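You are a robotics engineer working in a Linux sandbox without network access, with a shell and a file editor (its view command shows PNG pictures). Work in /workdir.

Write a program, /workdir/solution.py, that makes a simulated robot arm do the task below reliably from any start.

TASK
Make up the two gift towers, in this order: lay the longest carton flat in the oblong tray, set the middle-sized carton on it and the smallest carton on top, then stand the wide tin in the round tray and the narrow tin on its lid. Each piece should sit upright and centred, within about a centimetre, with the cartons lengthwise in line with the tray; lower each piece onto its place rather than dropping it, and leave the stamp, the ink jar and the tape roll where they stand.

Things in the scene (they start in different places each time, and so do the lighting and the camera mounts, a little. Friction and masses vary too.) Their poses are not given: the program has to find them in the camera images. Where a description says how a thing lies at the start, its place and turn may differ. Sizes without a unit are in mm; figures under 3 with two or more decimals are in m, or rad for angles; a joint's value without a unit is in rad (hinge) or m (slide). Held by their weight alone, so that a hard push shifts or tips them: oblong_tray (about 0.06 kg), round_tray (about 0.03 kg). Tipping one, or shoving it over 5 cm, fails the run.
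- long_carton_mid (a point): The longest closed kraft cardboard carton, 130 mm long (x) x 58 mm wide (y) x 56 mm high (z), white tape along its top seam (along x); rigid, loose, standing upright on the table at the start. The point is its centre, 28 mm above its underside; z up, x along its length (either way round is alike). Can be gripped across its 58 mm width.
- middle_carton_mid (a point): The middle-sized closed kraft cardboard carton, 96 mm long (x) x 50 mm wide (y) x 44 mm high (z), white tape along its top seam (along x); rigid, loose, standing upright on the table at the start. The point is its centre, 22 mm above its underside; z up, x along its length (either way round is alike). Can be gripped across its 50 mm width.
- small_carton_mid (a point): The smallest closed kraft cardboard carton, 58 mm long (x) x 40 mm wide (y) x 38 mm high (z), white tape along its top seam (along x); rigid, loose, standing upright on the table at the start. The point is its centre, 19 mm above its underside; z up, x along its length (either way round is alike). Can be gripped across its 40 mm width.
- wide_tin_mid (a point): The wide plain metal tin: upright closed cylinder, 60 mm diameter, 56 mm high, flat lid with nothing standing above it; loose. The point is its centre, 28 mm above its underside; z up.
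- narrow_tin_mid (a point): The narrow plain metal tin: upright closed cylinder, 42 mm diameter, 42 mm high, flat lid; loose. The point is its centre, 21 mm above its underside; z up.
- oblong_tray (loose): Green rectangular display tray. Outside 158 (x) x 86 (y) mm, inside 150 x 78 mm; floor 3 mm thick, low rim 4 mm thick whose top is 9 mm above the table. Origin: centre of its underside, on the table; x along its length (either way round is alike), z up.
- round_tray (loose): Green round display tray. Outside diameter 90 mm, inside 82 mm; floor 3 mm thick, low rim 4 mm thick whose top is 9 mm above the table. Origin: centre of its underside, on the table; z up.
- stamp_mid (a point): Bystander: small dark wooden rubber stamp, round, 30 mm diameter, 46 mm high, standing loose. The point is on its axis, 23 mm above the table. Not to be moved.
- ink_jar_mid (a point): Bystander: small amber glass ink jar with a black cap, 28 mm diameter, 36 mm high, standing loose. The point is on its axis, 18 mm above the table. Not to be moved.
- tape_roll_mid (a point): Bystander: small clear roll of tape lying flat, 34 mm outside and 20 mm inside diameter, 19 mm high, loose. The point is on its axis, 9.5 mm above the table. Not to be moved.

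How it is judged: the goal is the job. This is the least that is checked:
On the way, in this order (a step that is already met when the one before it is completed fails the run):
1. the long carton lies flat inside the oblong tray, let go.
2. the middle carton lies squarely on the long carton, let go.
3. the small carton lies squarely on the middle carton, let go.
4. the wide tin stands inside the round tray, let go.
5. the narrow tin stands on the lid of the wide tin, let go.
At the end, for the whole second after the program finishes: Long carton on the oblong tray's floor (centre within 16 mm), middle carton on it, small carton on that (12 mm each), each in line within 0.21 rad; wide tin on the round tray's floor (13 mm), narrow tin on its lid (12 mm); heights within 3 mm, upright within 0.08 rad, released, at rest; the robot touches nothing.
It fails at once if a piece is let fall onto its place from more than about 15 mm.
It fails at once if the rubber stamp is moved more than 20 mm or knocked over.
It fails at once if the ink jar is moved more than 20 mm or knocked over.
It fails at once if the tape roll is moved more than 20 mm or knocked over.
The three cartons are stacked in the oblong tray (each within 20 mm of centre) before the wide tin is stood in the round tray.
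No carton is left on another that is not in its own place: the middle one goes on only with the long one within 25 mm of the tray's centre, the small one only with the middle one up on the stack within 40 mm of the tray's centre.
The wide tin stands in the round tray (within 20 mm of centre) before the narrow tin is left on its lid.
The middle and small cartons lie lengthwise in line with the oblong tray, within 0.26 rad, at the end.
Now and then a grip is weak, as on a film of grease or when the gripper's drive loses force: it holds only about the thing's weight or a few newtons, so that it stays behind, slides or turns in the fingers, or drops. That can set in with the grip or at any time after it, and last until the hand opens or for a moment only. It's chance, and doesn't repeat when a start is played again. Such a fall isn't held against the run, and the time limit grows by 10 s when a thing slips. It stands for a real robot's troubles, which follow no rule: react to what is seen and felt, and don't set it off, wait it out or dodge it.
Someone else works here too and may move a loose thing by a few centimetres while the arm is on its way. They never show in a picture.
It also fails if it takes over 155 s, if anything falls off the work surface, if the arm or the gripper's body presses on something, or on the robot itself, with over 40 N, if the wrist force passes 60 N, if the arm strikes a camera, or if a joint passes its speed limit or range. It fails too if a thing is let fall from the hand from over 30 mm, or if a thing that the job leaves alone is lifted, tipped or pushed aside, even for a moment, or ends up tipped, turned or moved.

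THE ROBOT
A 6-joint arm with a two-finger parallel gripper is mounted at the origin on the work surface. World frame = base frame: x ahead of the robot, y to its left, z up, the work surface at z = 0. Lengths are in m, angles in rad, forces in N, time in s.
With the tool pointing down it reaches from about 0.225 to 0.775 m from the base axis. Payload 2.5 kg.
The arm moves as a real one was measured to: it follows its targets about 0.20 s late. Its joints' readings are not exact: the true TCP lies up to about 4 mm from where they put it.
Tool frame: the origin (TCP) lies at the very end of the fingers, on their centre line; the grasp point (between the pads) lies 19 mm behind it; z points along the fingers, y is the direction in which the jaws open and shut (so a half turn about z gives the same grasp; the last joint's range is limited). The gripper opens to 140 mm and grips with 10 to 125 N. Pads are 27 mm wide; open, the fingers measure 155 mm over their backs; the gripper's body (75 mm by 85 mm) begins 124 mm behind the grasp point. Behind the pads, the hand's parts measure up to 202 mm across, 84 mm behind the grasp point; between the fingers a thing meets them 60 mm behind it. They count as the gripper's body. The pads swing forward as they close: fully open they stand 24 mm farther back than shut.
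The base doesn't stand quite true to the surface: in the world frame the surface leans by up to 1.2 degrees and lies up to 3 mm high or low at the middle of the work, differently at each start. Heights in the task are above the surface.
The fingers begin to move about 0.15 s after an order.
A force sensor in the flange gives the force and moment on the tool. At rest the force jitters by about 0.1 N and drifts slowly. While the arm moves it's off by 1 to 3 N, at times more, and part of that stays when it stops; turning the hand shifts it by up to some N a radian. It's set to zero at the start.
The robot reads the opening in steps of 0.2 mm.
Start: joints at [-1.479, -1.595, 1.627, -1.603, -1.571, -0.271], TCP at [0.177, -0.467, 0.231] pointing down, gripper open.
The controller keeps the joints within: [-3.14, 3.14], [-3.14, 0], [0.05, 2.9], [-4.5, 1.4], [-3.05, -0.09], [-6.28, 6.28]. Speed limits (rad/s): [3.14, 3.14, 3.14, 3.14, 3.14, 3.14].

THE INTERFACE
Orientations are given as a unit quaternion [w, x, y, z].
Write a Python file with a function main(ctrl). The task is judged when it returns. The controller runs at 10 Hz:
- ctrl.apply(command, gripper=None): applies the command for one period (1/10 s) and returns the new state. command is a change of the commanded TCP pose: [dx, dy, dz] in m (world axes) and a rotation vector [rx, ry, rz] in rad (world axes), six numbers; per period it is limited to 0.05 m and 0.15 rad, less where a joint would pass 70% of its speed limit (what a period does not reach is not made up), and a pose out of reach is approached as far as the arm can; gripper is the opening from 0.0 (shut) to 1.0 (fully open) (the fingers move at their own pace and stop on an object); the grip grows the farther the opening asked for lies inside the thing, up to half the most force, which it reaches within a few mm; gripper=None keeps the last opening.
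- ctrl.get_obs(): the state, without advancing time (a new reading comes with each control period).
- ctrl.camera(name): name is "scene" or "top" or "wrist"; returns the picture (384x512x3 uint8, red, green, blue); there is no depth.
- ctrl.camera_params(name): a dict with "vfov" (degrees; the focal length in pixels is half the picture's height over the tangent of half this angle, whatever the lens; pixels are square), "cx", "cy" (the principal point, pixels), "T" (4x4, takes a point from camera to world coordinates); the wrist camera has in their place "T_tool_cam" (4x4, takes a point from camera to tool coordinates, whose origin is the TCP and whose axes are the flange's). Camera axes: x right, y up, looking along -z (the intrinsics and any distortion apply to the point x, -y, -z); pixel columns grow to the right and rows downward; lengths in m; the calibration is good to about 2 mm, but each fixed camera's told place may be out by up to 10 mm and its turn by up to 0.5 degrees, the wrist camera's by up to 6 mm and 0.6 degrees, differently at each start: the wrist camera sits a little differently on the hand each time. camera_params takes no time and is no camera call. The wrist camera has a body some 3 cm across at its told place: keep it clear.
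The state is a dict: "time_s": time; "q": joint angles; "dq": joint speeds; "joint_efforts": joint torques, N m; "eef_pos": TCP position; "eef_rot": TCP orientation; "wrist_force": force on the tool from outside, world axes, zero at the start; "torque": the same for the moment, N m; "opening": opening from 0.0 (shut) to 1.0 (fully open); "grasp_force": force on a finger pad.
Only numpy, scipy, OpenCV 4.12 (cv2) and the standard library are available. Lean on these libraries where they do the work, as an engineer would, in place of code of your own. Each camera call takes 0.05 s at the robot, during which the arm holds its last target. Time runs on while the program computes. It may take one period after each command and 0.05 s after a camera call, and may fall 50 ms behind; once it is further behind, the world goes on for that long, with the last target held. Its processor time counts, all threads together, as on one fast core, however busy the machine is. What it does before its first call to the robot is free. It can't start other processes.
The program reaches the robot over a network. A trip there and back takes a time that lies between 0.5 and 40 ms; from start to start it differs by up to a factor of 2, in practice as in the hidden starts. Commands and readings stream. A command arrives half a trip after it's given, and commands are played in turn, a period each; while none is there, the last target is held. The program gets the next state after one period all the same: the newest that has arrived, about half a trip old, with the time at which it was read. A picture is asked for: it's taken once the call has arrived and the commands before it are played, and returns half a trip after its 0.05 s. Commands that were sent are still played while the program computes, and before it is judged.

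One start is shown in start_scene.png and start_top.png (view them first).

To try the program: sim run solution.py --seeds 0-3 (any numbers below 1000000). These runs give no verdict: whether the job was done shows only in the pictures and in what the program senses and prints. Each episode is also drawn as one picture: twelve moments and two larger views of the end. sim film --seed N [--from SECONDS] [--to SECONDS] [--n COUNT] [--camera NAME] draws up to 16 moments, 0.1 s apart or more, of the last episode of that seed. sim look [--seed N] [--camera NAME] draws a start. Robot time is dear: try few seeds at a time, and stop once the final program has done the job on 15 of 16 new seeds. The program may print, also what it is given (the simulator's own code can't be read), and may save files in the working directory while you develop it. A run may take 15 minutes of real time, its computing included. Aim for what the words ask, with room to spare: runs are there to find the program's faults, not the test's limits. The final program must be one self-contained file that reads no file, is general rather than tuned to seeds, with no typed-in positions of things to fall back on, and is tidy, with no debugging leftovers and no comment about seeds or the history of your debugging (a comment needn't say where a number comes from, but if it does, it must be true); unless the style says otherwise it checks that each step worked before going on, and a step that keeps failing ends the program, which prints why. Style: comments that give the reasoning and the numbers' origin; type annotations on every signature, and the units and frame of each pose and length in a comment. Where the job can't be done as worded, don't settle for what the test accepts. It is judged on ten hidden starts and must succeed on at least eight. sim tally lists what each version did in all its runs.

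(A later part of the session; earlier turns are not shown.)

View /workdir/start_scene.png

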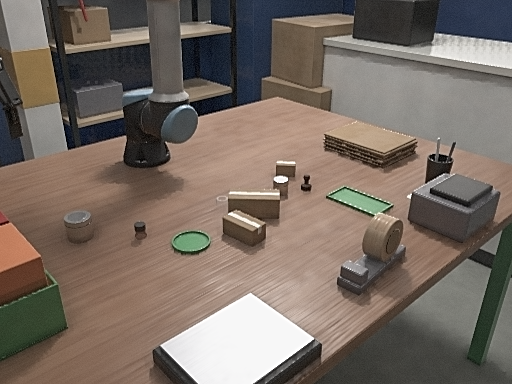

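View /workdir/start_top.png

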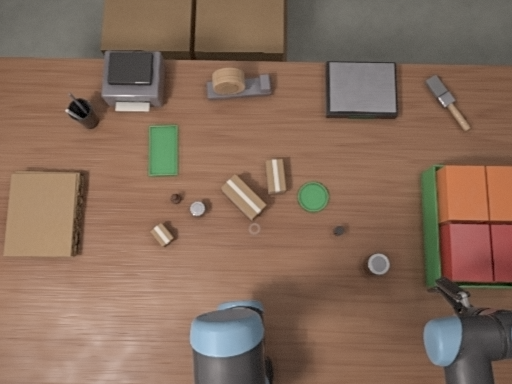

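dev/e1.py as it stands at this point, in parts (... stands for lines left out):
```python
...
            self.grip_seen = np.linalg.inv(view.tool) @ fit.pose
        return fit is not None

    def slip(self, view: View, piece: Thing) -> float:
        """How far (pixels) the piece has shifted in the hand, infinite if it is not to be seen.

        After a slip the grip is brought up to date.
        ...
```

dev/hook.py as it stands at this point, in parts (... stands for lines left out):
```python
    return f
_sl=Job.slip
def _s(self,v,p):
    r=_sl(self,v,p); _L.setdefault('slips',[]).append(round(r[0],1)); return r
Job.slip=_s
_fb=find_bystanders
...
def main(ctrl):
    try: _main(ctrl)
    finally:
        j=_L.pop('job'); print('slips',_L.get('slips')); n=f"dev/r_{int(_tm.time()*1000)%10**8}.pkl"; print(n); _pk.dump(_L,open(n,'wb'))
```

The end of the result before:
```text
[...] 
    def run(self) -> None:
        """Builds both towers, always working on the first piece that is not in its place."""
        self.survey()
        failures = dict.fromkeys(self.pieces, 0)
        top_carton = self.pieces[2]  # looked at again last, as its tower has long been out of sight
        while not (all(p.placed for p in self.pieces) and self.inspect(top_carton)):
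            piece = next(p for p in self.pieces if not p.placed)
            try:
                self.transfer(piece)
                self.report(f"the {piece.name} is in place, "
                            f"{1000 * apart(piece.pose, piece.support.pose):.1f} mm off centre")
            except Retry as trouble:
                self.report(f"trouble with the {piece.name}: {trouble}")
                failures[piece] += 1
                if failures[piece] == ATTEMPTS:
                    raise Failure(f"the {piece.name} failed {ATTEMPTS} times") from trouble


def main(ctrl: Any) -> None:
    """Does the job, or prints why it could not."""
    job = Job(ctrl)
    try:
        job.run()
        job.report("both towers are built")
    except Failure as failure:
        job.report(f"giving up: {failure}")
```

```bash
cd /workdir; python3 dev/v.py dev/r_21806373.pkl 41 66 6; cp dev/m.png dev/z.png; python3 dev/v.py dev/r_21806373.pkl 116 123 4; cp dev/m.png dev/w.png;  python3 dev/v.py dev/r_21855130.pkl 27 47 6; python3 dev/lg.py dev/r_21855130.pkl 42.5 44.5 |cut -c1-70
```

View /workdir/dev/z.png

View /workdir/dev/w.png

View /workdir/dev/m.png

```text
42.6 cmd 394 -283 80.6 y-1.67 p0.00 z 53.4 F 0.9 1.5 -1.0 gap 39.4 g 1
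42.7 cmd 404 -292 94.0 y-1.56 p0.00 z 64.7 F 0.8 0.5 -0.6 gap 39.4 g 1
42.8 cmd 414 -298 105.8 y-1.45 p0.00 z 77.3 F 1.0 0.6 -1.1 gap 39.4 g 
42.9 cmd 424 -301 116.6 y-1.35 p0.00 z 90.0 F 0.5 -0.7 -1.2 gap 39.4 g
43.0 cmd 435 -301 127.3 y-1.24 p0.00 z 110.0 F 0.1 -0.3 -0.7 gap 39.4 
43.1 cmd 446 -299 134.3 y-1.13 p0.00 z 116.8 F -0.5 0.2 -1.6 gap 39.4 
43.2 cmd 457 -296 134.3 y-1.03 p0.00 z 124.6 F -0.4 -0.8 -0.6 gap 39.4
43.4 cmd 468 -292 134.3 y-0.92 p0.00 z 130.3 F -0.6 -1.3 -0.3 gap 39.4
43.5 cmd 468 -292 134.3 y-0.92 p0.00 z 132.8 F -0.0 0.4 0.6 gap 40.4 g
43.5 cmd 468 -292 134.3 y-0.92 p0.00 z 133.8 F -0.4 -0.6 -0.5 gap 45.0
43.6 cmd 479 -287 134.3 y-0.81 p0.00 z 134.1 F -1.4 -0.7 -0.2 gap 44.2
43.8 cmd 490 -281 134.3 y-0.71 p0.00 z 134.3 F -1.4 -0.4 0.3 gap 39.0 
43.9 cmd 485 -283 128.8 y-0.71 p0.00 z 134.3 F -0.1 -0.6 -0.6 gap 39.0
44.0 cmd 477 -288 117.8 y-0.71 p0.00 z 133.0 F 0.7 -0.4 0.4 gap 40.0 g
44.0 cmd 470 -291 106.2 y-0.71 p0.00 z 127.8 F 0.0 -0.5 0.5 gap 63.5 g
44.1 cmd 470 -291 98.9 y-0.71 p0.00 z 119.2 F -0.5 -0.6 0.1 gap 88.4 g
44.2 cmd 470 -291 98.9 y-0.71 p0.00 z 109.8 F -0.6 -0.9 0.0 gap 113.4 
44.4 cmd 470 -291 98.9 y-0.71 p0.00 z 103.4 F -0.8 -0.5 -0.1 gap 137.9
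44.5 cmd 470 -291 98.9 y-0.71 p0.00 z 100.7 F -0.9 -1.0 -0.6 gap 139.9
```

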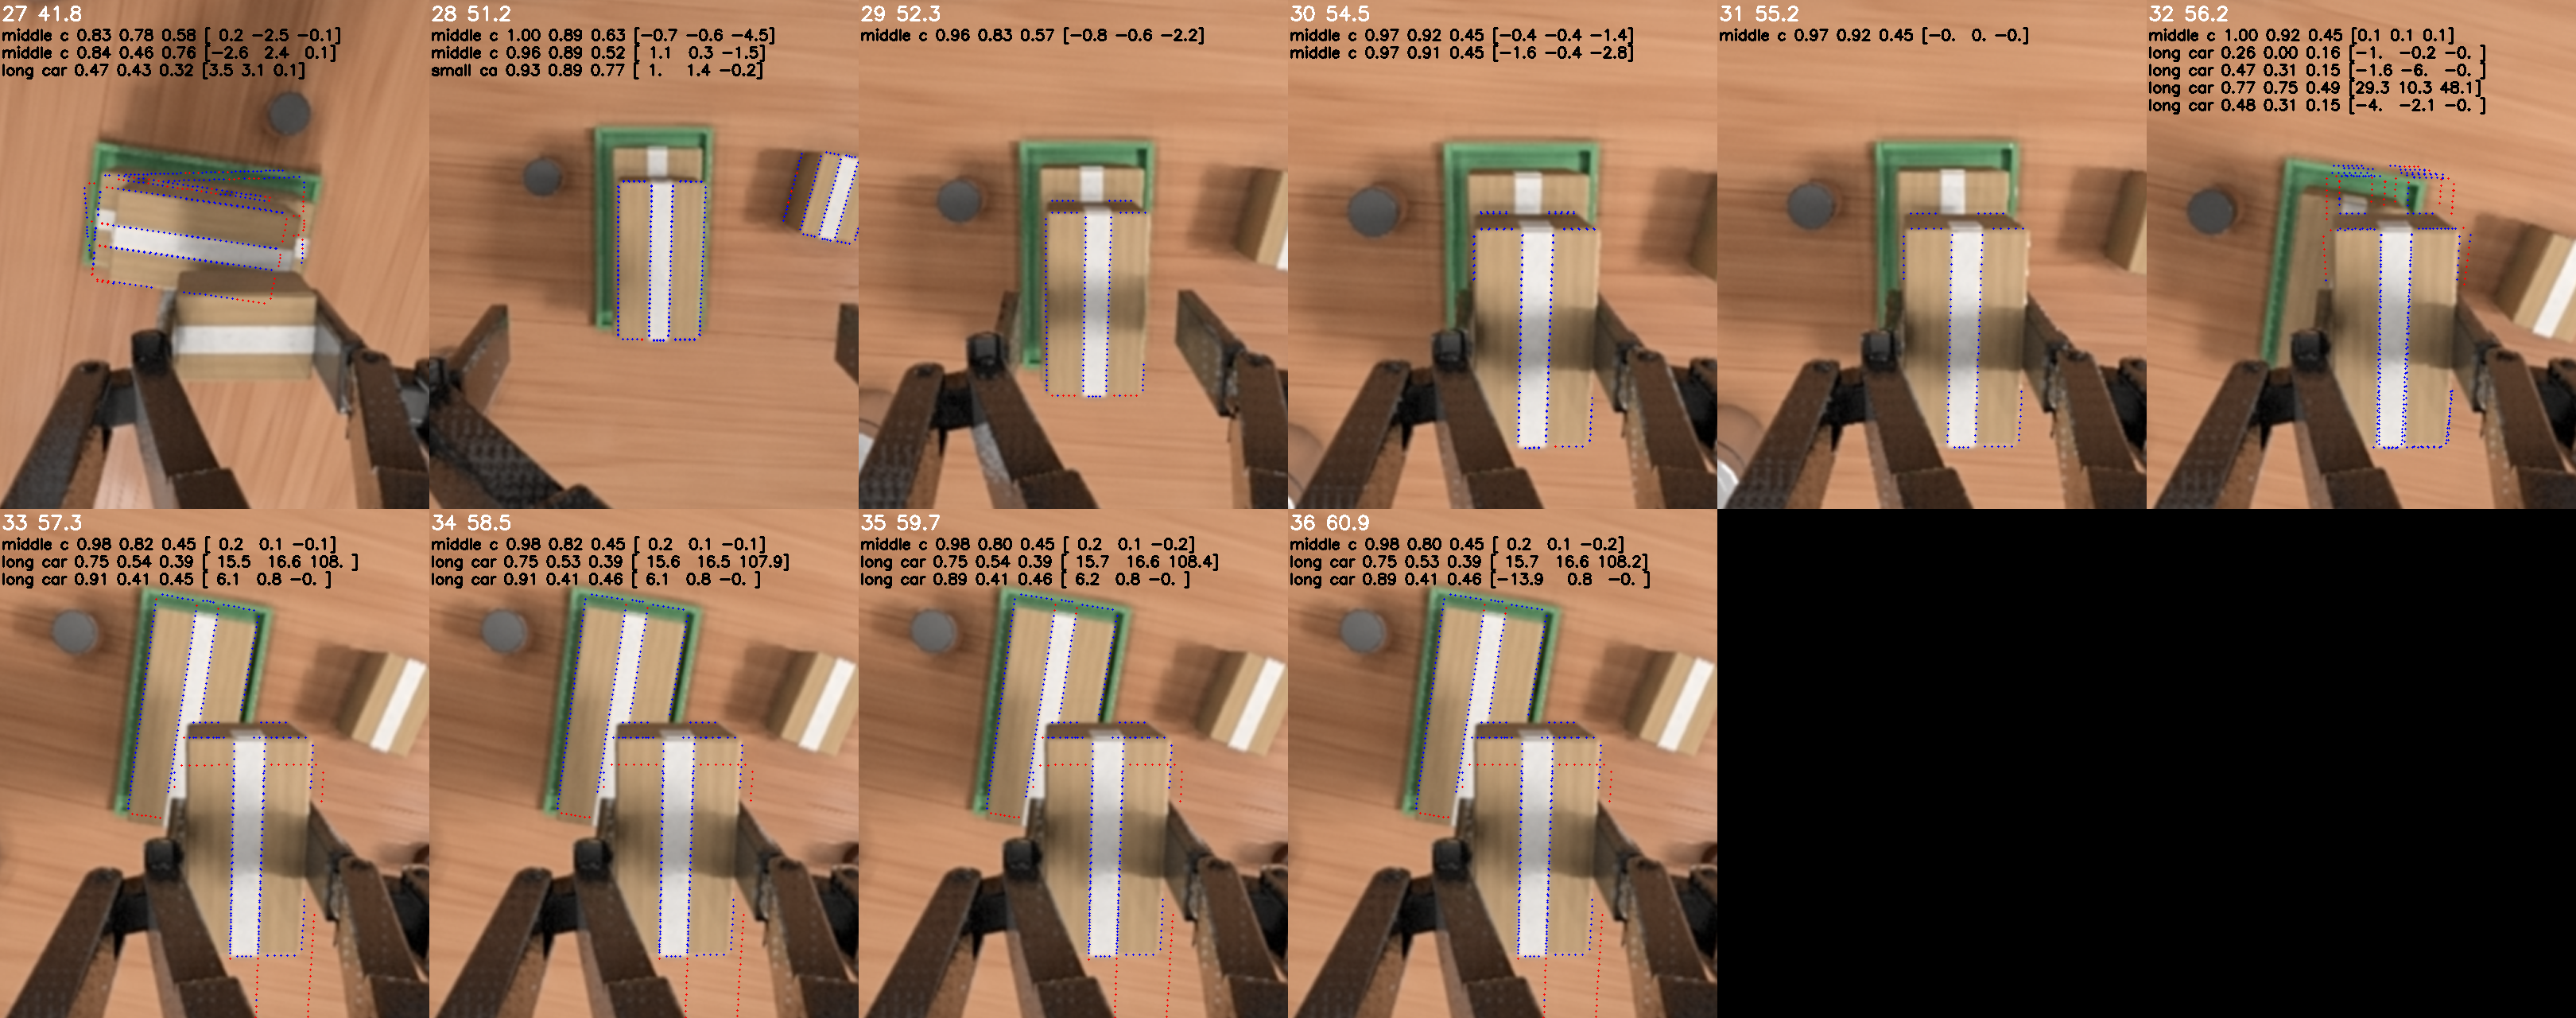

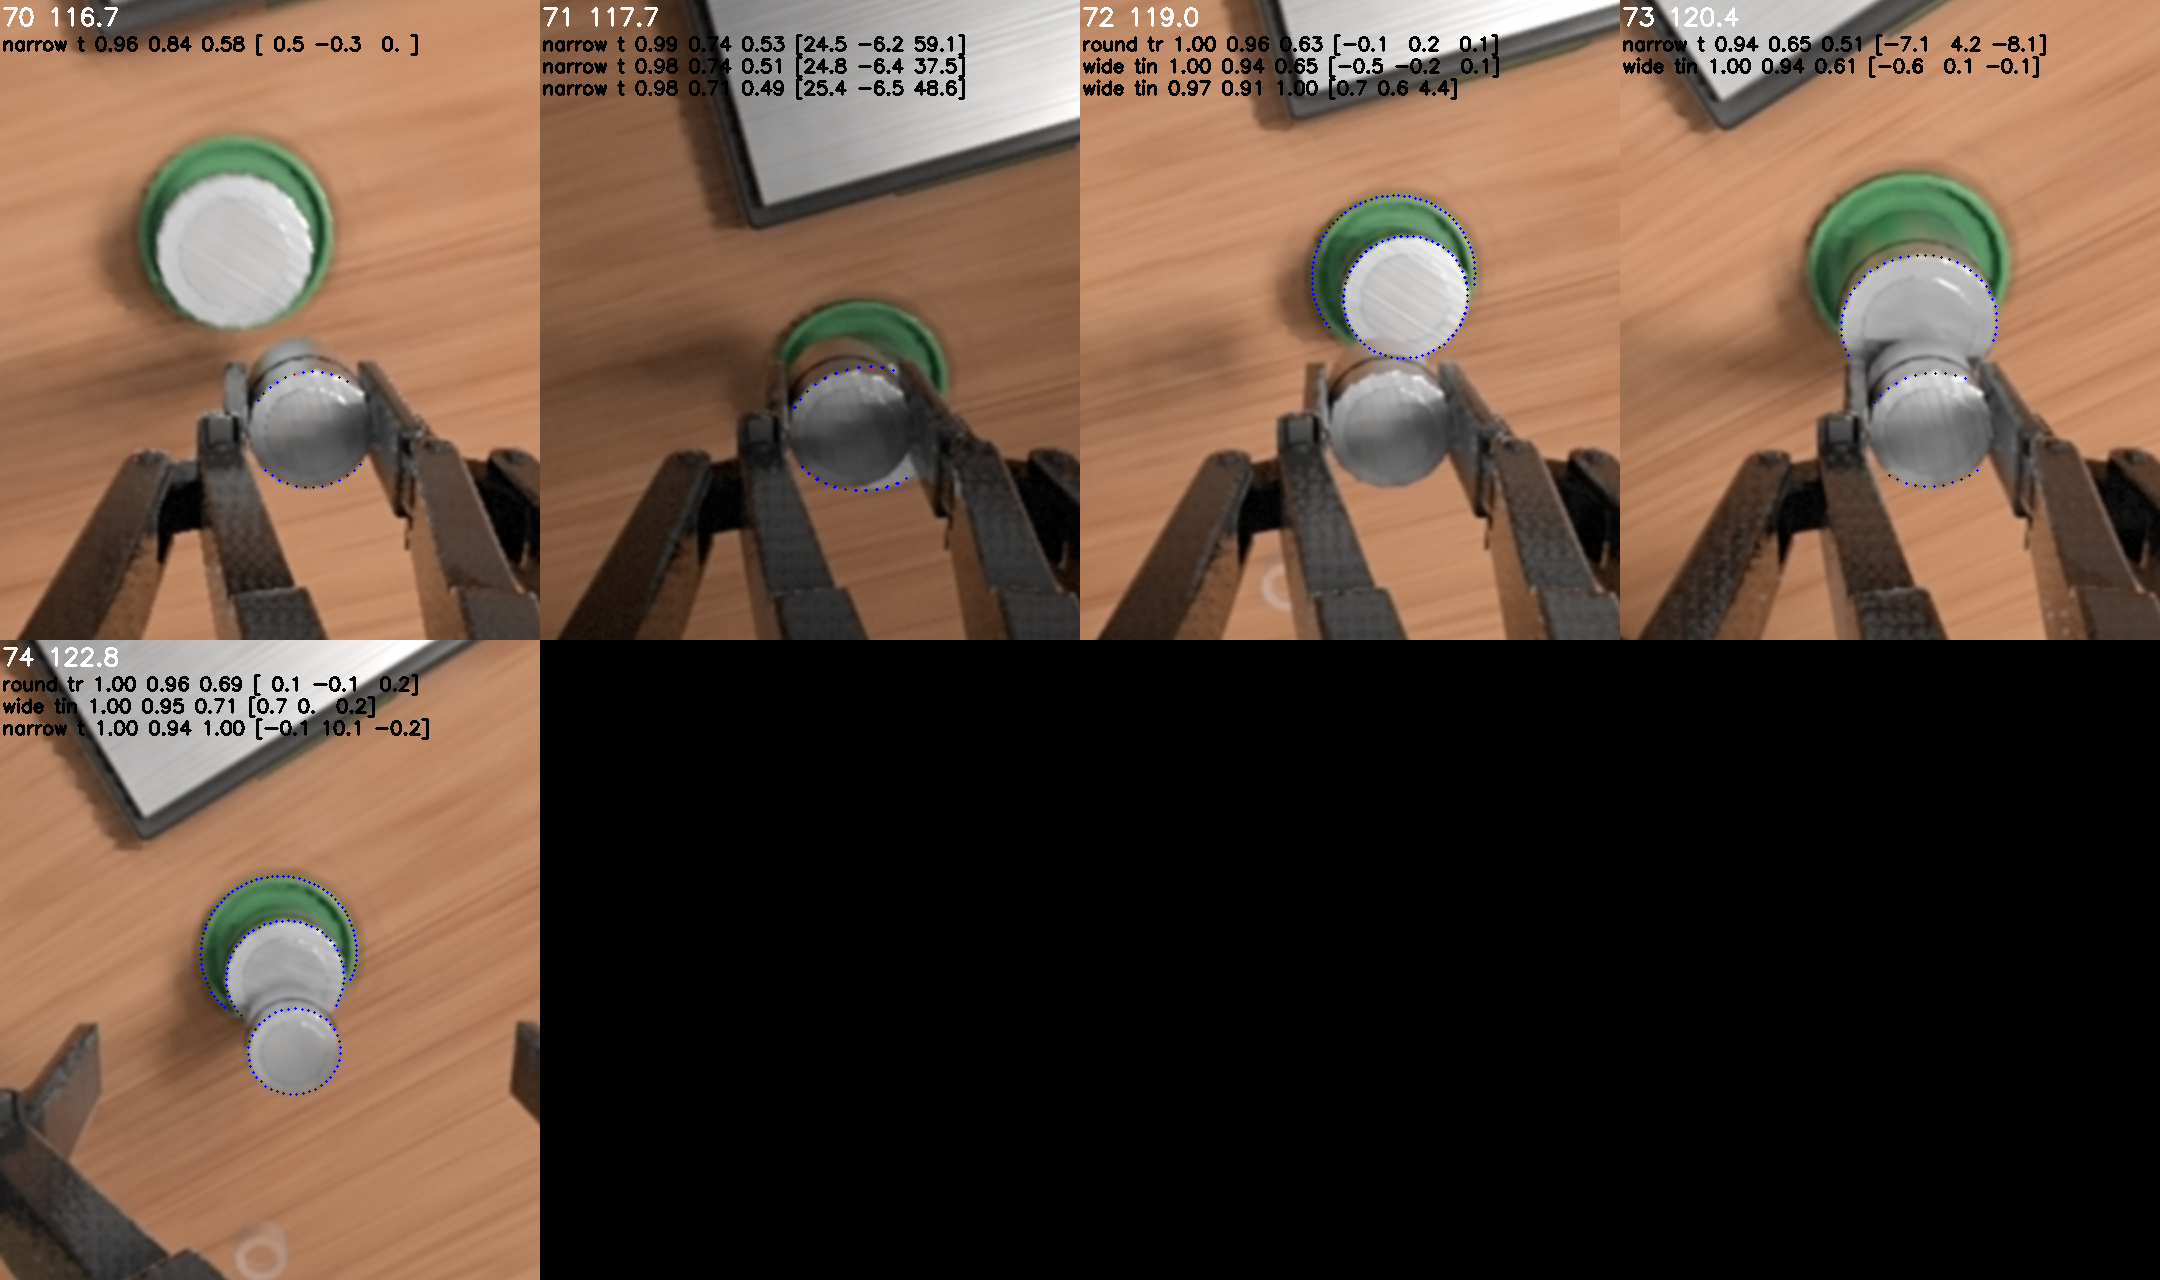

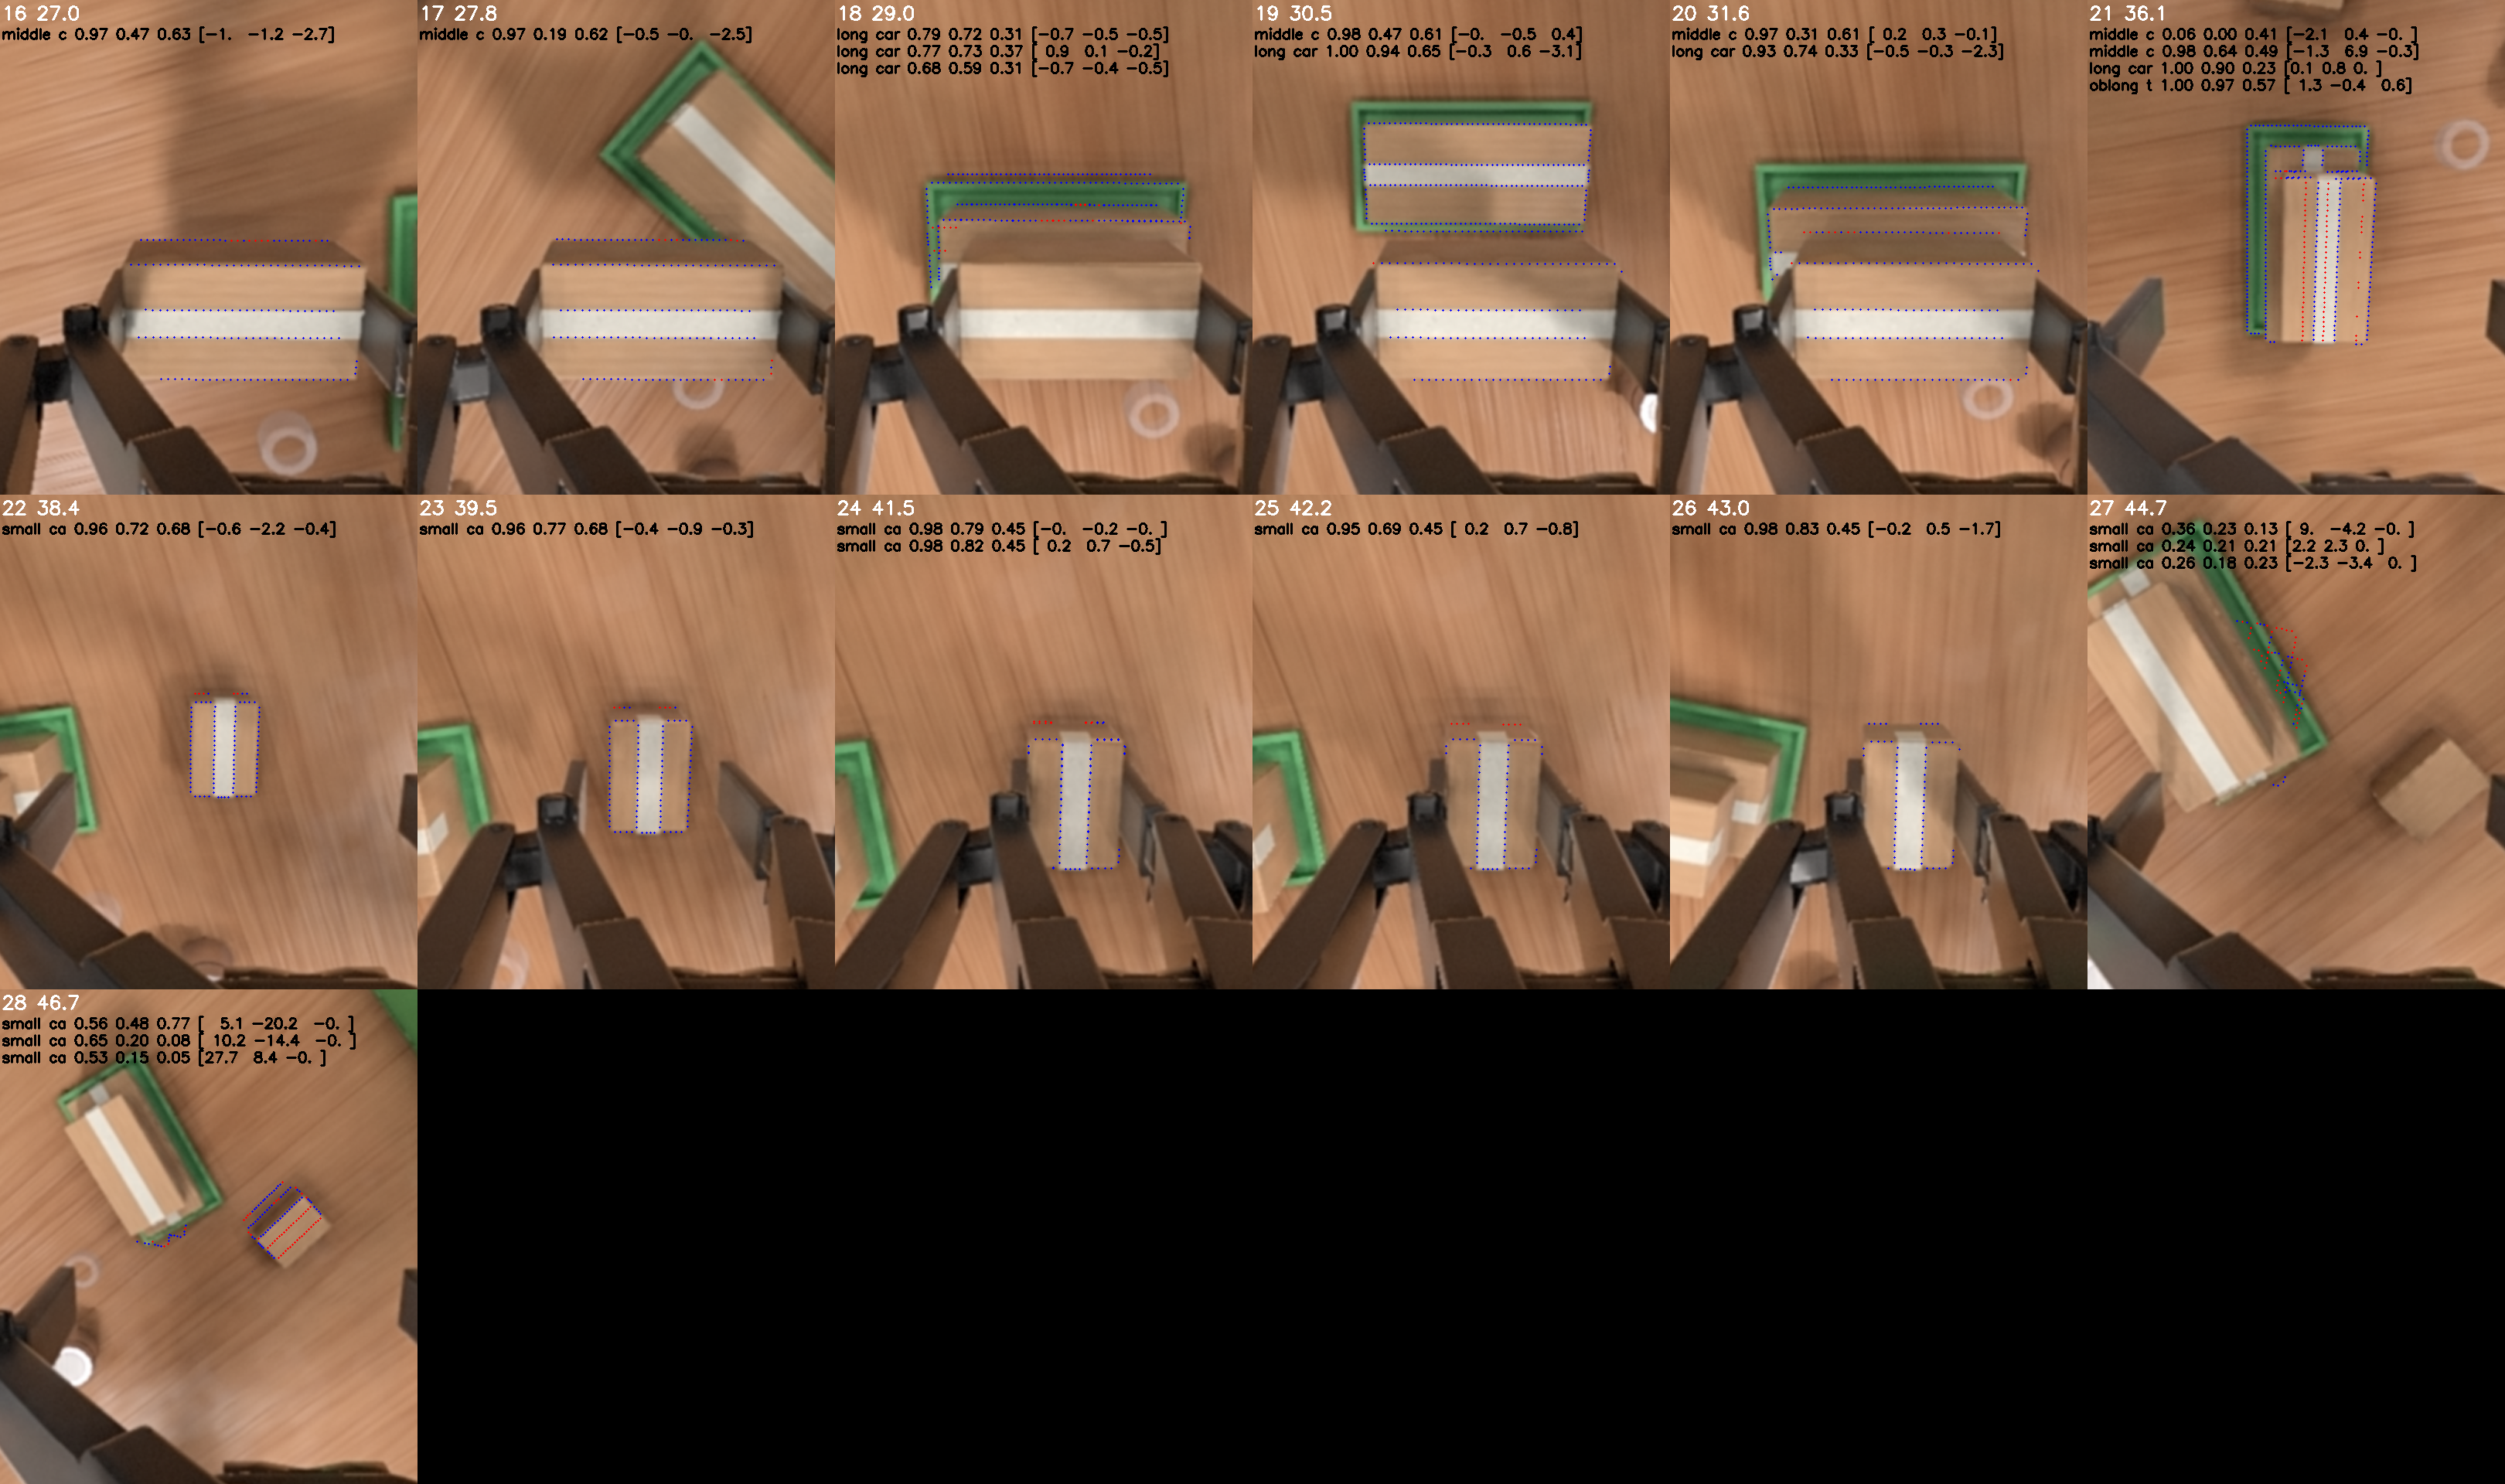

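```bash
cd /workdir; cat > dev/e9.py <<'E'
from ed import *
import ed
between("def tool_pose(","def transform(",'''def tool_pose(station: Array) -> Array:
    """Pose of the tool pointing straight down at a station.

    A station is (x, y, z, yaw): the TCP (m, table frame) and the heading (rad) of the tool's x axis.
    """
    return upright(*station) @ np.diag([1.0, -1.0, -1.0, 1.0])


def station_of(tool: Array, near_yaw: float) -> Array:
    """Station of a tool pose, with its yaw (rad) within half a turn of near_yaw."""
    return np.r_[tool[:3, 3], near_yaw + wrap(yaw_of(tool) - near_yaw)]


def at_height(station: Array, z: float) -> Array:
    """The station with its TCP at height z (m)."""
    return np.r_[station[:2], z, station[3]]


''')
between("def tilt_of(","def wrap(","")
rep("np.r_[-chord[1], chord[0], 0, 0, 0]","np.r_[-chord[1], chord[0], 0, 0]")
rep("    carried = tool_pose(end) @ grip\n","    routes[..., 3] = end[3] + (start[3] - end[3]) * (1 - t[:, 0]) ** 2  # turn early, while low\n    carried = tool_pose(end) @ grip\n")
rep("- end[3], 0)","- end[3])")
rep("np.max(needed - np.abs(run[:, None] - run), axis=1)  # slopes of 45 degrees at most","np.max(needed - 2 * np.abs(run[:, None] - run), axis=1)  # slopes of 2 in 1 at most")
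rep("np.linalg.norm(legs[:, 3:], axis=1) / 1.1","np.abs(legs[:, 3]) / 1.1")
rep("(0.003, 0.003, 0.003, 0.02, 0.02)","(0.003, 0.003, 0.003, 0.02)")
rep("[(0.46, -0.17, 0.27, -1.1, 0), (0.46, 0.0, 0.27, 0.0, 0), (0.46, 0.17, 0.27, 1.1, 0)]","[(0.46, -0.17, 0.27, -1.1), (0.46, 0.0, 0.27, 0.0), (0.46, 0.17, 0.27, 1.1)]")
rep("first[3], 0]","first[3]]")
rep("x, y, _, yaw, _ =","x, y, _, yaw =")
rep("tip_setback(width), yaw, 0]","tip_setback(width), yaw]")
rep("np.r_[0, 0, 0, near_yaw, 0]","np.r_[0, 0, 0, near_yaw]")
rep("(1, 1, 0, 0.05, 0)","(1, 1, 0, 0.05)")
rep("self.arm.station[3], 0]","self.arm.station[3]]")
rep("np.r_[-back, 0.06, 0, 0]","np.r_[-back, 0.06, 0]")
rep("(1, 1, 0.3, 0.06, 0.03)","(1, 1, 0.3, 0.06)")
rep("piece.top + 0.04, yaw, 0]","piece.top + 0.04, yaw]")
rep("is level, centred and in line on its support","is centred and in line on its support")
rep(" < 0.012 and tilt_of(piece.pose) < 0.08)"," < 0.005)")
between("    def fit_resting(","    def has_room(",'''    def fit_resting(self, view: View, thing: Thing, guess: Array, reaches: tuple[float, ...] = WIDE,
                    freedom: Array = RESTING) -> Optional[Fit]:
        """A good fit near the guess, its pose made upright on the table or on the thing's support."""
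        support = thing.support
        on_support = (support is not None and apart(guess, support.pose) < support.length / 2
                      and guess[2, 3] > support.seat / 2 - 0.01)
        level = support.seat if on_support else 0.0
        fit = fit_pose(view, thing, upright(*guess[:2, 3], level, yaw_of(guess)), self.things,
                       freedom, reaches)
        if not (fit and fit.good and abs(fit.pose[2, 3] - level) < 0.015):
            return None
        # Its apparent size tells its height less well than the known level does.
        middle = view.project(transform(fit.pose, np.array([[0, 0, thing.height]])))
        fit.pose = upright(*view.on_plane(middle, level + thing.height)[0, :2], level, yaw_of(fit.pose))
        return fit

    def fit_near(self, view: View, thing: Thing, guess: Array) -> Optional[Fit]:
        """A good fit within a centimetre or so of the guess."""
        # A close search first, since a wide one may settle on a neighbouring edge.
        fit = self.fit_resting(view, thing, guess, CLOSE) or self.fit_resting(view, thing, guess)
        if fit is None and thing.support and not thing.placed:  # it may be leaning on a rim
            fit = self.fit_resting(view, thing, guess, WIDE, UNSURE)
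        return fit

    def track(self, view: View, thing: Thing) -> bool:
        """Updates the thing's pose if the picture shows it about where it was."""
        fit = self.fit_near(view, thing, thing.pose)
        if fit:
            thing.pose = fit.pose
        return fit is not None

    def spot(self, view: View, thing: Thing, thorough: bool = True) -> bool:
        """Updates the thing's pose if the picture shows it anywhere, on the table or its support."""
        if self.track(view, thing):
            return True
        levels = [0.0] + ([thing.support.seat] if thing.support and thing.support.placed else [])
        fits = [self.fit_near(view, thing, fit.pose) for z in levels for fit in detect(view, thing, z)]
        best = best_of([fit for fit in fits if fit and self.has_room(thing, fit.pose)])
        if thorough and best is None:  # partly hidden: try the outline up to 6 cm from where it was
            offsets = np.linspace(-0.06, 0.06, 7)
            fits = [self.fit_resting(view, thing, rigid((x, y, 0)) @ thing.pose, (14, *WIDE))
                    for x in offsets for y in offsets if np.hypot(x, y) < 0.065]
            best = best_of([fit for fit in fits if fit and self.has_room(thing, fit.pose)])
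            if best and thing.kind == "carton":  # its sides fit anywhere along it: settle its ends
                best = best_of([self.fit_resting(view, thing, best.pose @ rigid((x, 0, 0)), CLOSE)
                                for x in np.linspace(-0.016, 0.016, 9)])
            if best and (best.agreed < 0.8 or best.weakest < 0.55):  # many tries need a higher bar
                best = None
        if best is None:
            return False
        if apart(best.pose, thing.pose) > 0.006:
            self.report(f"the {thing.name} is {1000 * apart(best.pose, thing.pose):.0f} mm from where it was")
        thing.pose = best.pose
        return True

''')
rep("        return bool(pose[2, 3] > -0.012)","        return True")
rep('''def detect(view: View, thing: Thing, z: float, others: list[Thing],
           freedom: Array = RESTING) -> list[Fit]:''','''def detect(view: View, thing: Thing, z: float) -> list[Fit]:''')
rep("guess, others, freedom, (5, 3, 2.5))","guess, [], UNSURE, (5, *CLOSE))")
rep("detect(view, thing, 0, [], UNSURE)","detect(view, thing, 0.0)")
rep("             freedom: Array = RESTING, reaches: tuple[float, ...] = (8, 4, 2.5))","             freedom: Array, reaches: tuple[float, ...])")
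rep("UNSURE = np.array([0.02, 0.02, 0.004, 0.02, 0.02, 0.3])\n",'''UNSURE = np.array([0.02, 0.02, 0.004, 0.02, 0.02, 0.3])
SLIDING = np.array([0.0003, 0.0003, 0.02, 0.001, 0.001, 0.001])
# How far (pixels) edges are looked for in a fit's successive rounds.
CLOSE, WIDE = (3.0, 2.5), (8.0, 4.0, 2.5)
''')
rep("(2.5, 2.5) if slide is None else (16, 8, 4, 2.5))","(2.5, 2.5) if slide is None else (16, *WIDE))")
rep('''piece: Thing) -> tuple[float, Array]:
        """How far (pixels) the piece has shifted in the hand, and its pose as seen (tool frame).

        The shift is infinite if the piece is not to be seen between the pads.
        """''','''piece: Thing) -> float:
        """How far (pixels) the piece has shifted in the hand; infinite if it is not to be seen."""''')
rep("return np.inf, self.grip_seen","return np.inf")
rep('''        return float(shifts.max()), np.linalg.inv(view.tool) @ fit.pose
''','''        return float(shifts.max())

    def allow_for_slide(self, view: View, piece: Thing) -> bool:
        """Updates the grip if sliding straight down the pads accounts for what the picture shows.

        A turn is not allowed for: an outline shows too poorly how much of a shift is a turn.
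        """
        was = view.tool @ self.grip_seen
        fit = best_of([fit_pose(view, piece, rigid((0, 0, -start)) @ was, [piece.support], SLIDING, WIDE)
                       for start in (0.003, 0.012, 0.021)])
        if fit is None or fit.agreed < 0.85:
            return False
        slide = was[2, 3] - fit.pose[2, 3]
        if not 0 < slide < OVERLAP:
            return False
        self.report(f"the {piece.name} has slid {1000 * slide:.0f} mm in the fingers; allowing for that")
        self.grip, self.grip_seen = (rigid((0, 0, slide)) @ g for g in (self.grip, self.grip_seen))
        return True
''')
rep("shift, _ = self.slip(","shift = self.slip(")
rep("self.slip(arm.look(), piece)[0] > SLIP_PIXELS\n                        or arm.state[\"grasp_force\"] < WEAK_GRIP):","self.slip(arm.look(), piece) > SLIP_PIXELS or arm.grip_force < WEAK_GRIP):")
rep("if (self.slip(arm.look(), piece) > SLIP_PIXELS or arm.grip_force < WEAK_GRIP):","if self.slip(arm.look(), piece) > SLIP_PIXELS or arm.grip_force < WEAK_GRIP:")
rep('forces.append(arm.state["grasp_force"])','forces.append(arm.grip_force)')
between("            shift, seen = self.slip(view, piece)","            piece.pose, expected",'''            shift = self.slip(view, piece)
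            # A slight turn comes out when it is set down, and the place is checked afterwards.
            if shift > SLIP_PIXELS and not self.allow_for_slide(view, piece) and shift > 3 * SLIP_PIXELS:
                raise Insecure("it has slipped too far to be set in its place")
''')
rep("self.recheck_tower(view, support, expected)","self.recheck_tower(view, support, True)")
rep("self.recheck_tower(view, piece, was)","self.recheck_tower(view, piece, apart(piece.pose, was) > CENTRED)")
between("    def recheck_tower(","    def sits_well",'''    def recheck_tower(self, view: View, thing: Thing, disturbed: bool) -> None:
        """Updates what is meant to be under the thing, searching for it only after a disturbance."""
        below = thing.support
        while below:
            fit = self.fit_resting(view, below, below.pose, CLOSE)
            if fit:
                below.pose = fit.pose
            elif disturbed:
                self.spot(view, below)
            below = below.support

''')
# a last check that the piece rested at the height of its seat
rep('''            if not self.touch_down(release.station[2]):
                self.report(f"no touch was felt under the {piece.name}")
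''','''            if not self.touch_down(release.station[2]):  # a weak grip just lets the pads slide on
                self.report(f"no touch was felt under the {piece.name}")
''')
save()
E
cd dev; python3 e9.py; cd ..; sed -i "s/append(round(r\[0\],1))/append(round(r,1))/" dev/hook.py; sed -i 's/,0,0,0\]\]/,0,0]]/' dev/fault.py
run(){ (cat solution.py dev/hook.py dev/fault.py; echo "F=$2") | sed "s/j=_L.pop('job');/j=_L.pop('job'); _L.pop('piece',0);/" > dev/f$1.py; sim run dev/f$1.py --seeds $1; }
run 30 "dict(belief={'small carton':(.02,-.02),'narrow tin':(.03,.01)},miss={'wide tin':(.016,0)})"
bash dev/go.sh 40-43
```

```text
seed 30: ran (62.92 s, 2.5 s of it while the program computed)
  peaks (forces smoothed over 0.04 s; joint_speed as a share of its limit): {'wrist_N': 14.31, 'joint_speed': 0.28}
  printed:
     20.3 s  the long carton is in place, 1.0 mm off centre
     32.5 s  the middle carton is in place, 0.5 mm off centre
       INJECT belief small carton
     42.0 s  the middle carton is 29 mm from where it was
     42.0 s  the long carton is 15 mm from where it was
     42.0 s  the oblong tray is 29 mm from where it was
     50.8 s  trouble with the small carton: the middle carton has left its place
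     60.9 s  trouble with the middle carton: it slipped as it was lifted
     61.5 s  giving up: there is no room for the fingers round the middle carton
    slips [0.5, 0.2, 0.2, 0.2, 0.2, 0.2, 0.1, 0.2, 0.5, 0.1, 0.3, 0.5, 0.5, 0.5, 18.1]
    dev/r_21977920.pkl
seed 30 drawn, picture: /workdir/pics/film_29_30.png
1 run
seed 40: ran (72.59 s, 1.18 s of it while the program computed)
  peaks (forces smoothed over 0.04 s; joint_speed as a share of its limit): {'wrist_N': 13.33, 'joint_speed': 0.38}
  printed:
     19.8 s  the long carton is in place, 1.3 mm off centre
     32.2 s  the middle carton is in place, 0.1 mm off centre
     44.4 s  the small carton is in place, 0.8 mm off centre
     57.3 s  the wide tin is in place, 0.8 mm off centre
     68.6 s  the narrow tin is in place, 0.3 mm off centre
     71.3 s  both towers are built
    slips [0.4, 0.5, 0.3, 0.6, 0.1, 0.2, 0.3, 0.7, 0.5, 0.3, 0.1, 0.2, 0.3, 0.2, 0.1, 0.2, 0.2]
    dev/r_22046007.pkl
seed 41: ran (75.06 s, 1.28 s of it while the program computed)
  peaks (forces smoothed over 0.04 s; joint_speed as a share of its limit): {'wrist_N': 11.09, 'joint_speed': 0.42}; upsets: ['long_carton was moved 15 mm at 7.1 s']
  printed:
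      8.2 s  the long carton is 16 mm from where it was
     20.2 s  the long carton is in place, 1.0 mm off centre
     34.5 s  the middle carton is in place, 1.7 mm off centre
     47.2 s  the small carton is in place, 3.2 mm off centre
     59.3 s  the wide tin is in place, 0.7 mm off centre
     71.0 s  the narrow tin is in place, 0.1 mm off centre
     73.7 s  both towers are built
    slips [0.2, 0.1, 0.6, 0.5, 0.1, 0.2, 0.4, 0.3, 1.1, 0.8, 0.5, 0.5, 0.6, 0.5, 0.1, 0.2, 0.1, 0.1, 0.2]
    dev/r_22039044.pkl
seed 42: ran (74.02 s, 1.16 s of it while the program computed)
  peaks (forces smoothed over 0.04 s; joint_speed as a share of its limit): {'wrist_N': 12.1, 'joint_speed': 0.29}
  printed:
     19.6 s  the long carton is in place, 1.7 mm off centre
     32.4 s  the middle carton is in place, 0.1 mm off centre
     45.1 s  the small carton is in place, 0.3 mm off centre
     57.8 s  the wide tin is in place, 0.9 mm off centre
     70.1 s  the narrow tin is in place, 1.0 mm off centre
     72.7 s  both towers are built
    slips [0.5, 0.2, 0.6, 0.2, 0.4, 0.7, 1.0, 1.1, 0.5, 0.5, 0.5, 0.4, 0.9, 0.3, 0.2, 0.3, 0.6, 0.2, 0.2, 0.3, 0.4]
    dev/r_22040587.pkl
seed 43: ran (72.66 s, 1.13 s of it while the program computed)
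  peaks (forces smoothed over 0.04 s; joint_speed as a share of its limit): {'wrist_N': 9.81, 'joint_speed': 0.47}
  printed:
     18.6 s  the long carton is in place, 0.6 mm off centre
     32.8 s  the middle carton is in place, 0.8 mm off centre
     45.6 s  the small carton is in place, 1.1 mm off centre
     57.5 s  the wide tin is in place, 0.4 mm off centre
     69.1 s  the narrow tin is in place, 0.6 mm off centre
     71.3 s  both towers are built
    slips [0.6, 0.7, 1.0, 1.1, 0.8, 0.5, 0.6, 0.5, 0.4, 0.1, 0.5, 0.3, 0.1, 0.2, 0.2, 0.2, 0.1, 0.1, 0.3, 0.4]
    dev/r_22042185.pkl
seed 40 drawn, picture: /workdir/pics/film_33_40.png
seed 41 drawn, picture: /workdir/pics/film_33_41.png
seed 42 drawn, picture: /workdir/pics/film_33_42.png
seed 43 drawn, picture: /workdir/pics/film_33_43.png
4 run
```

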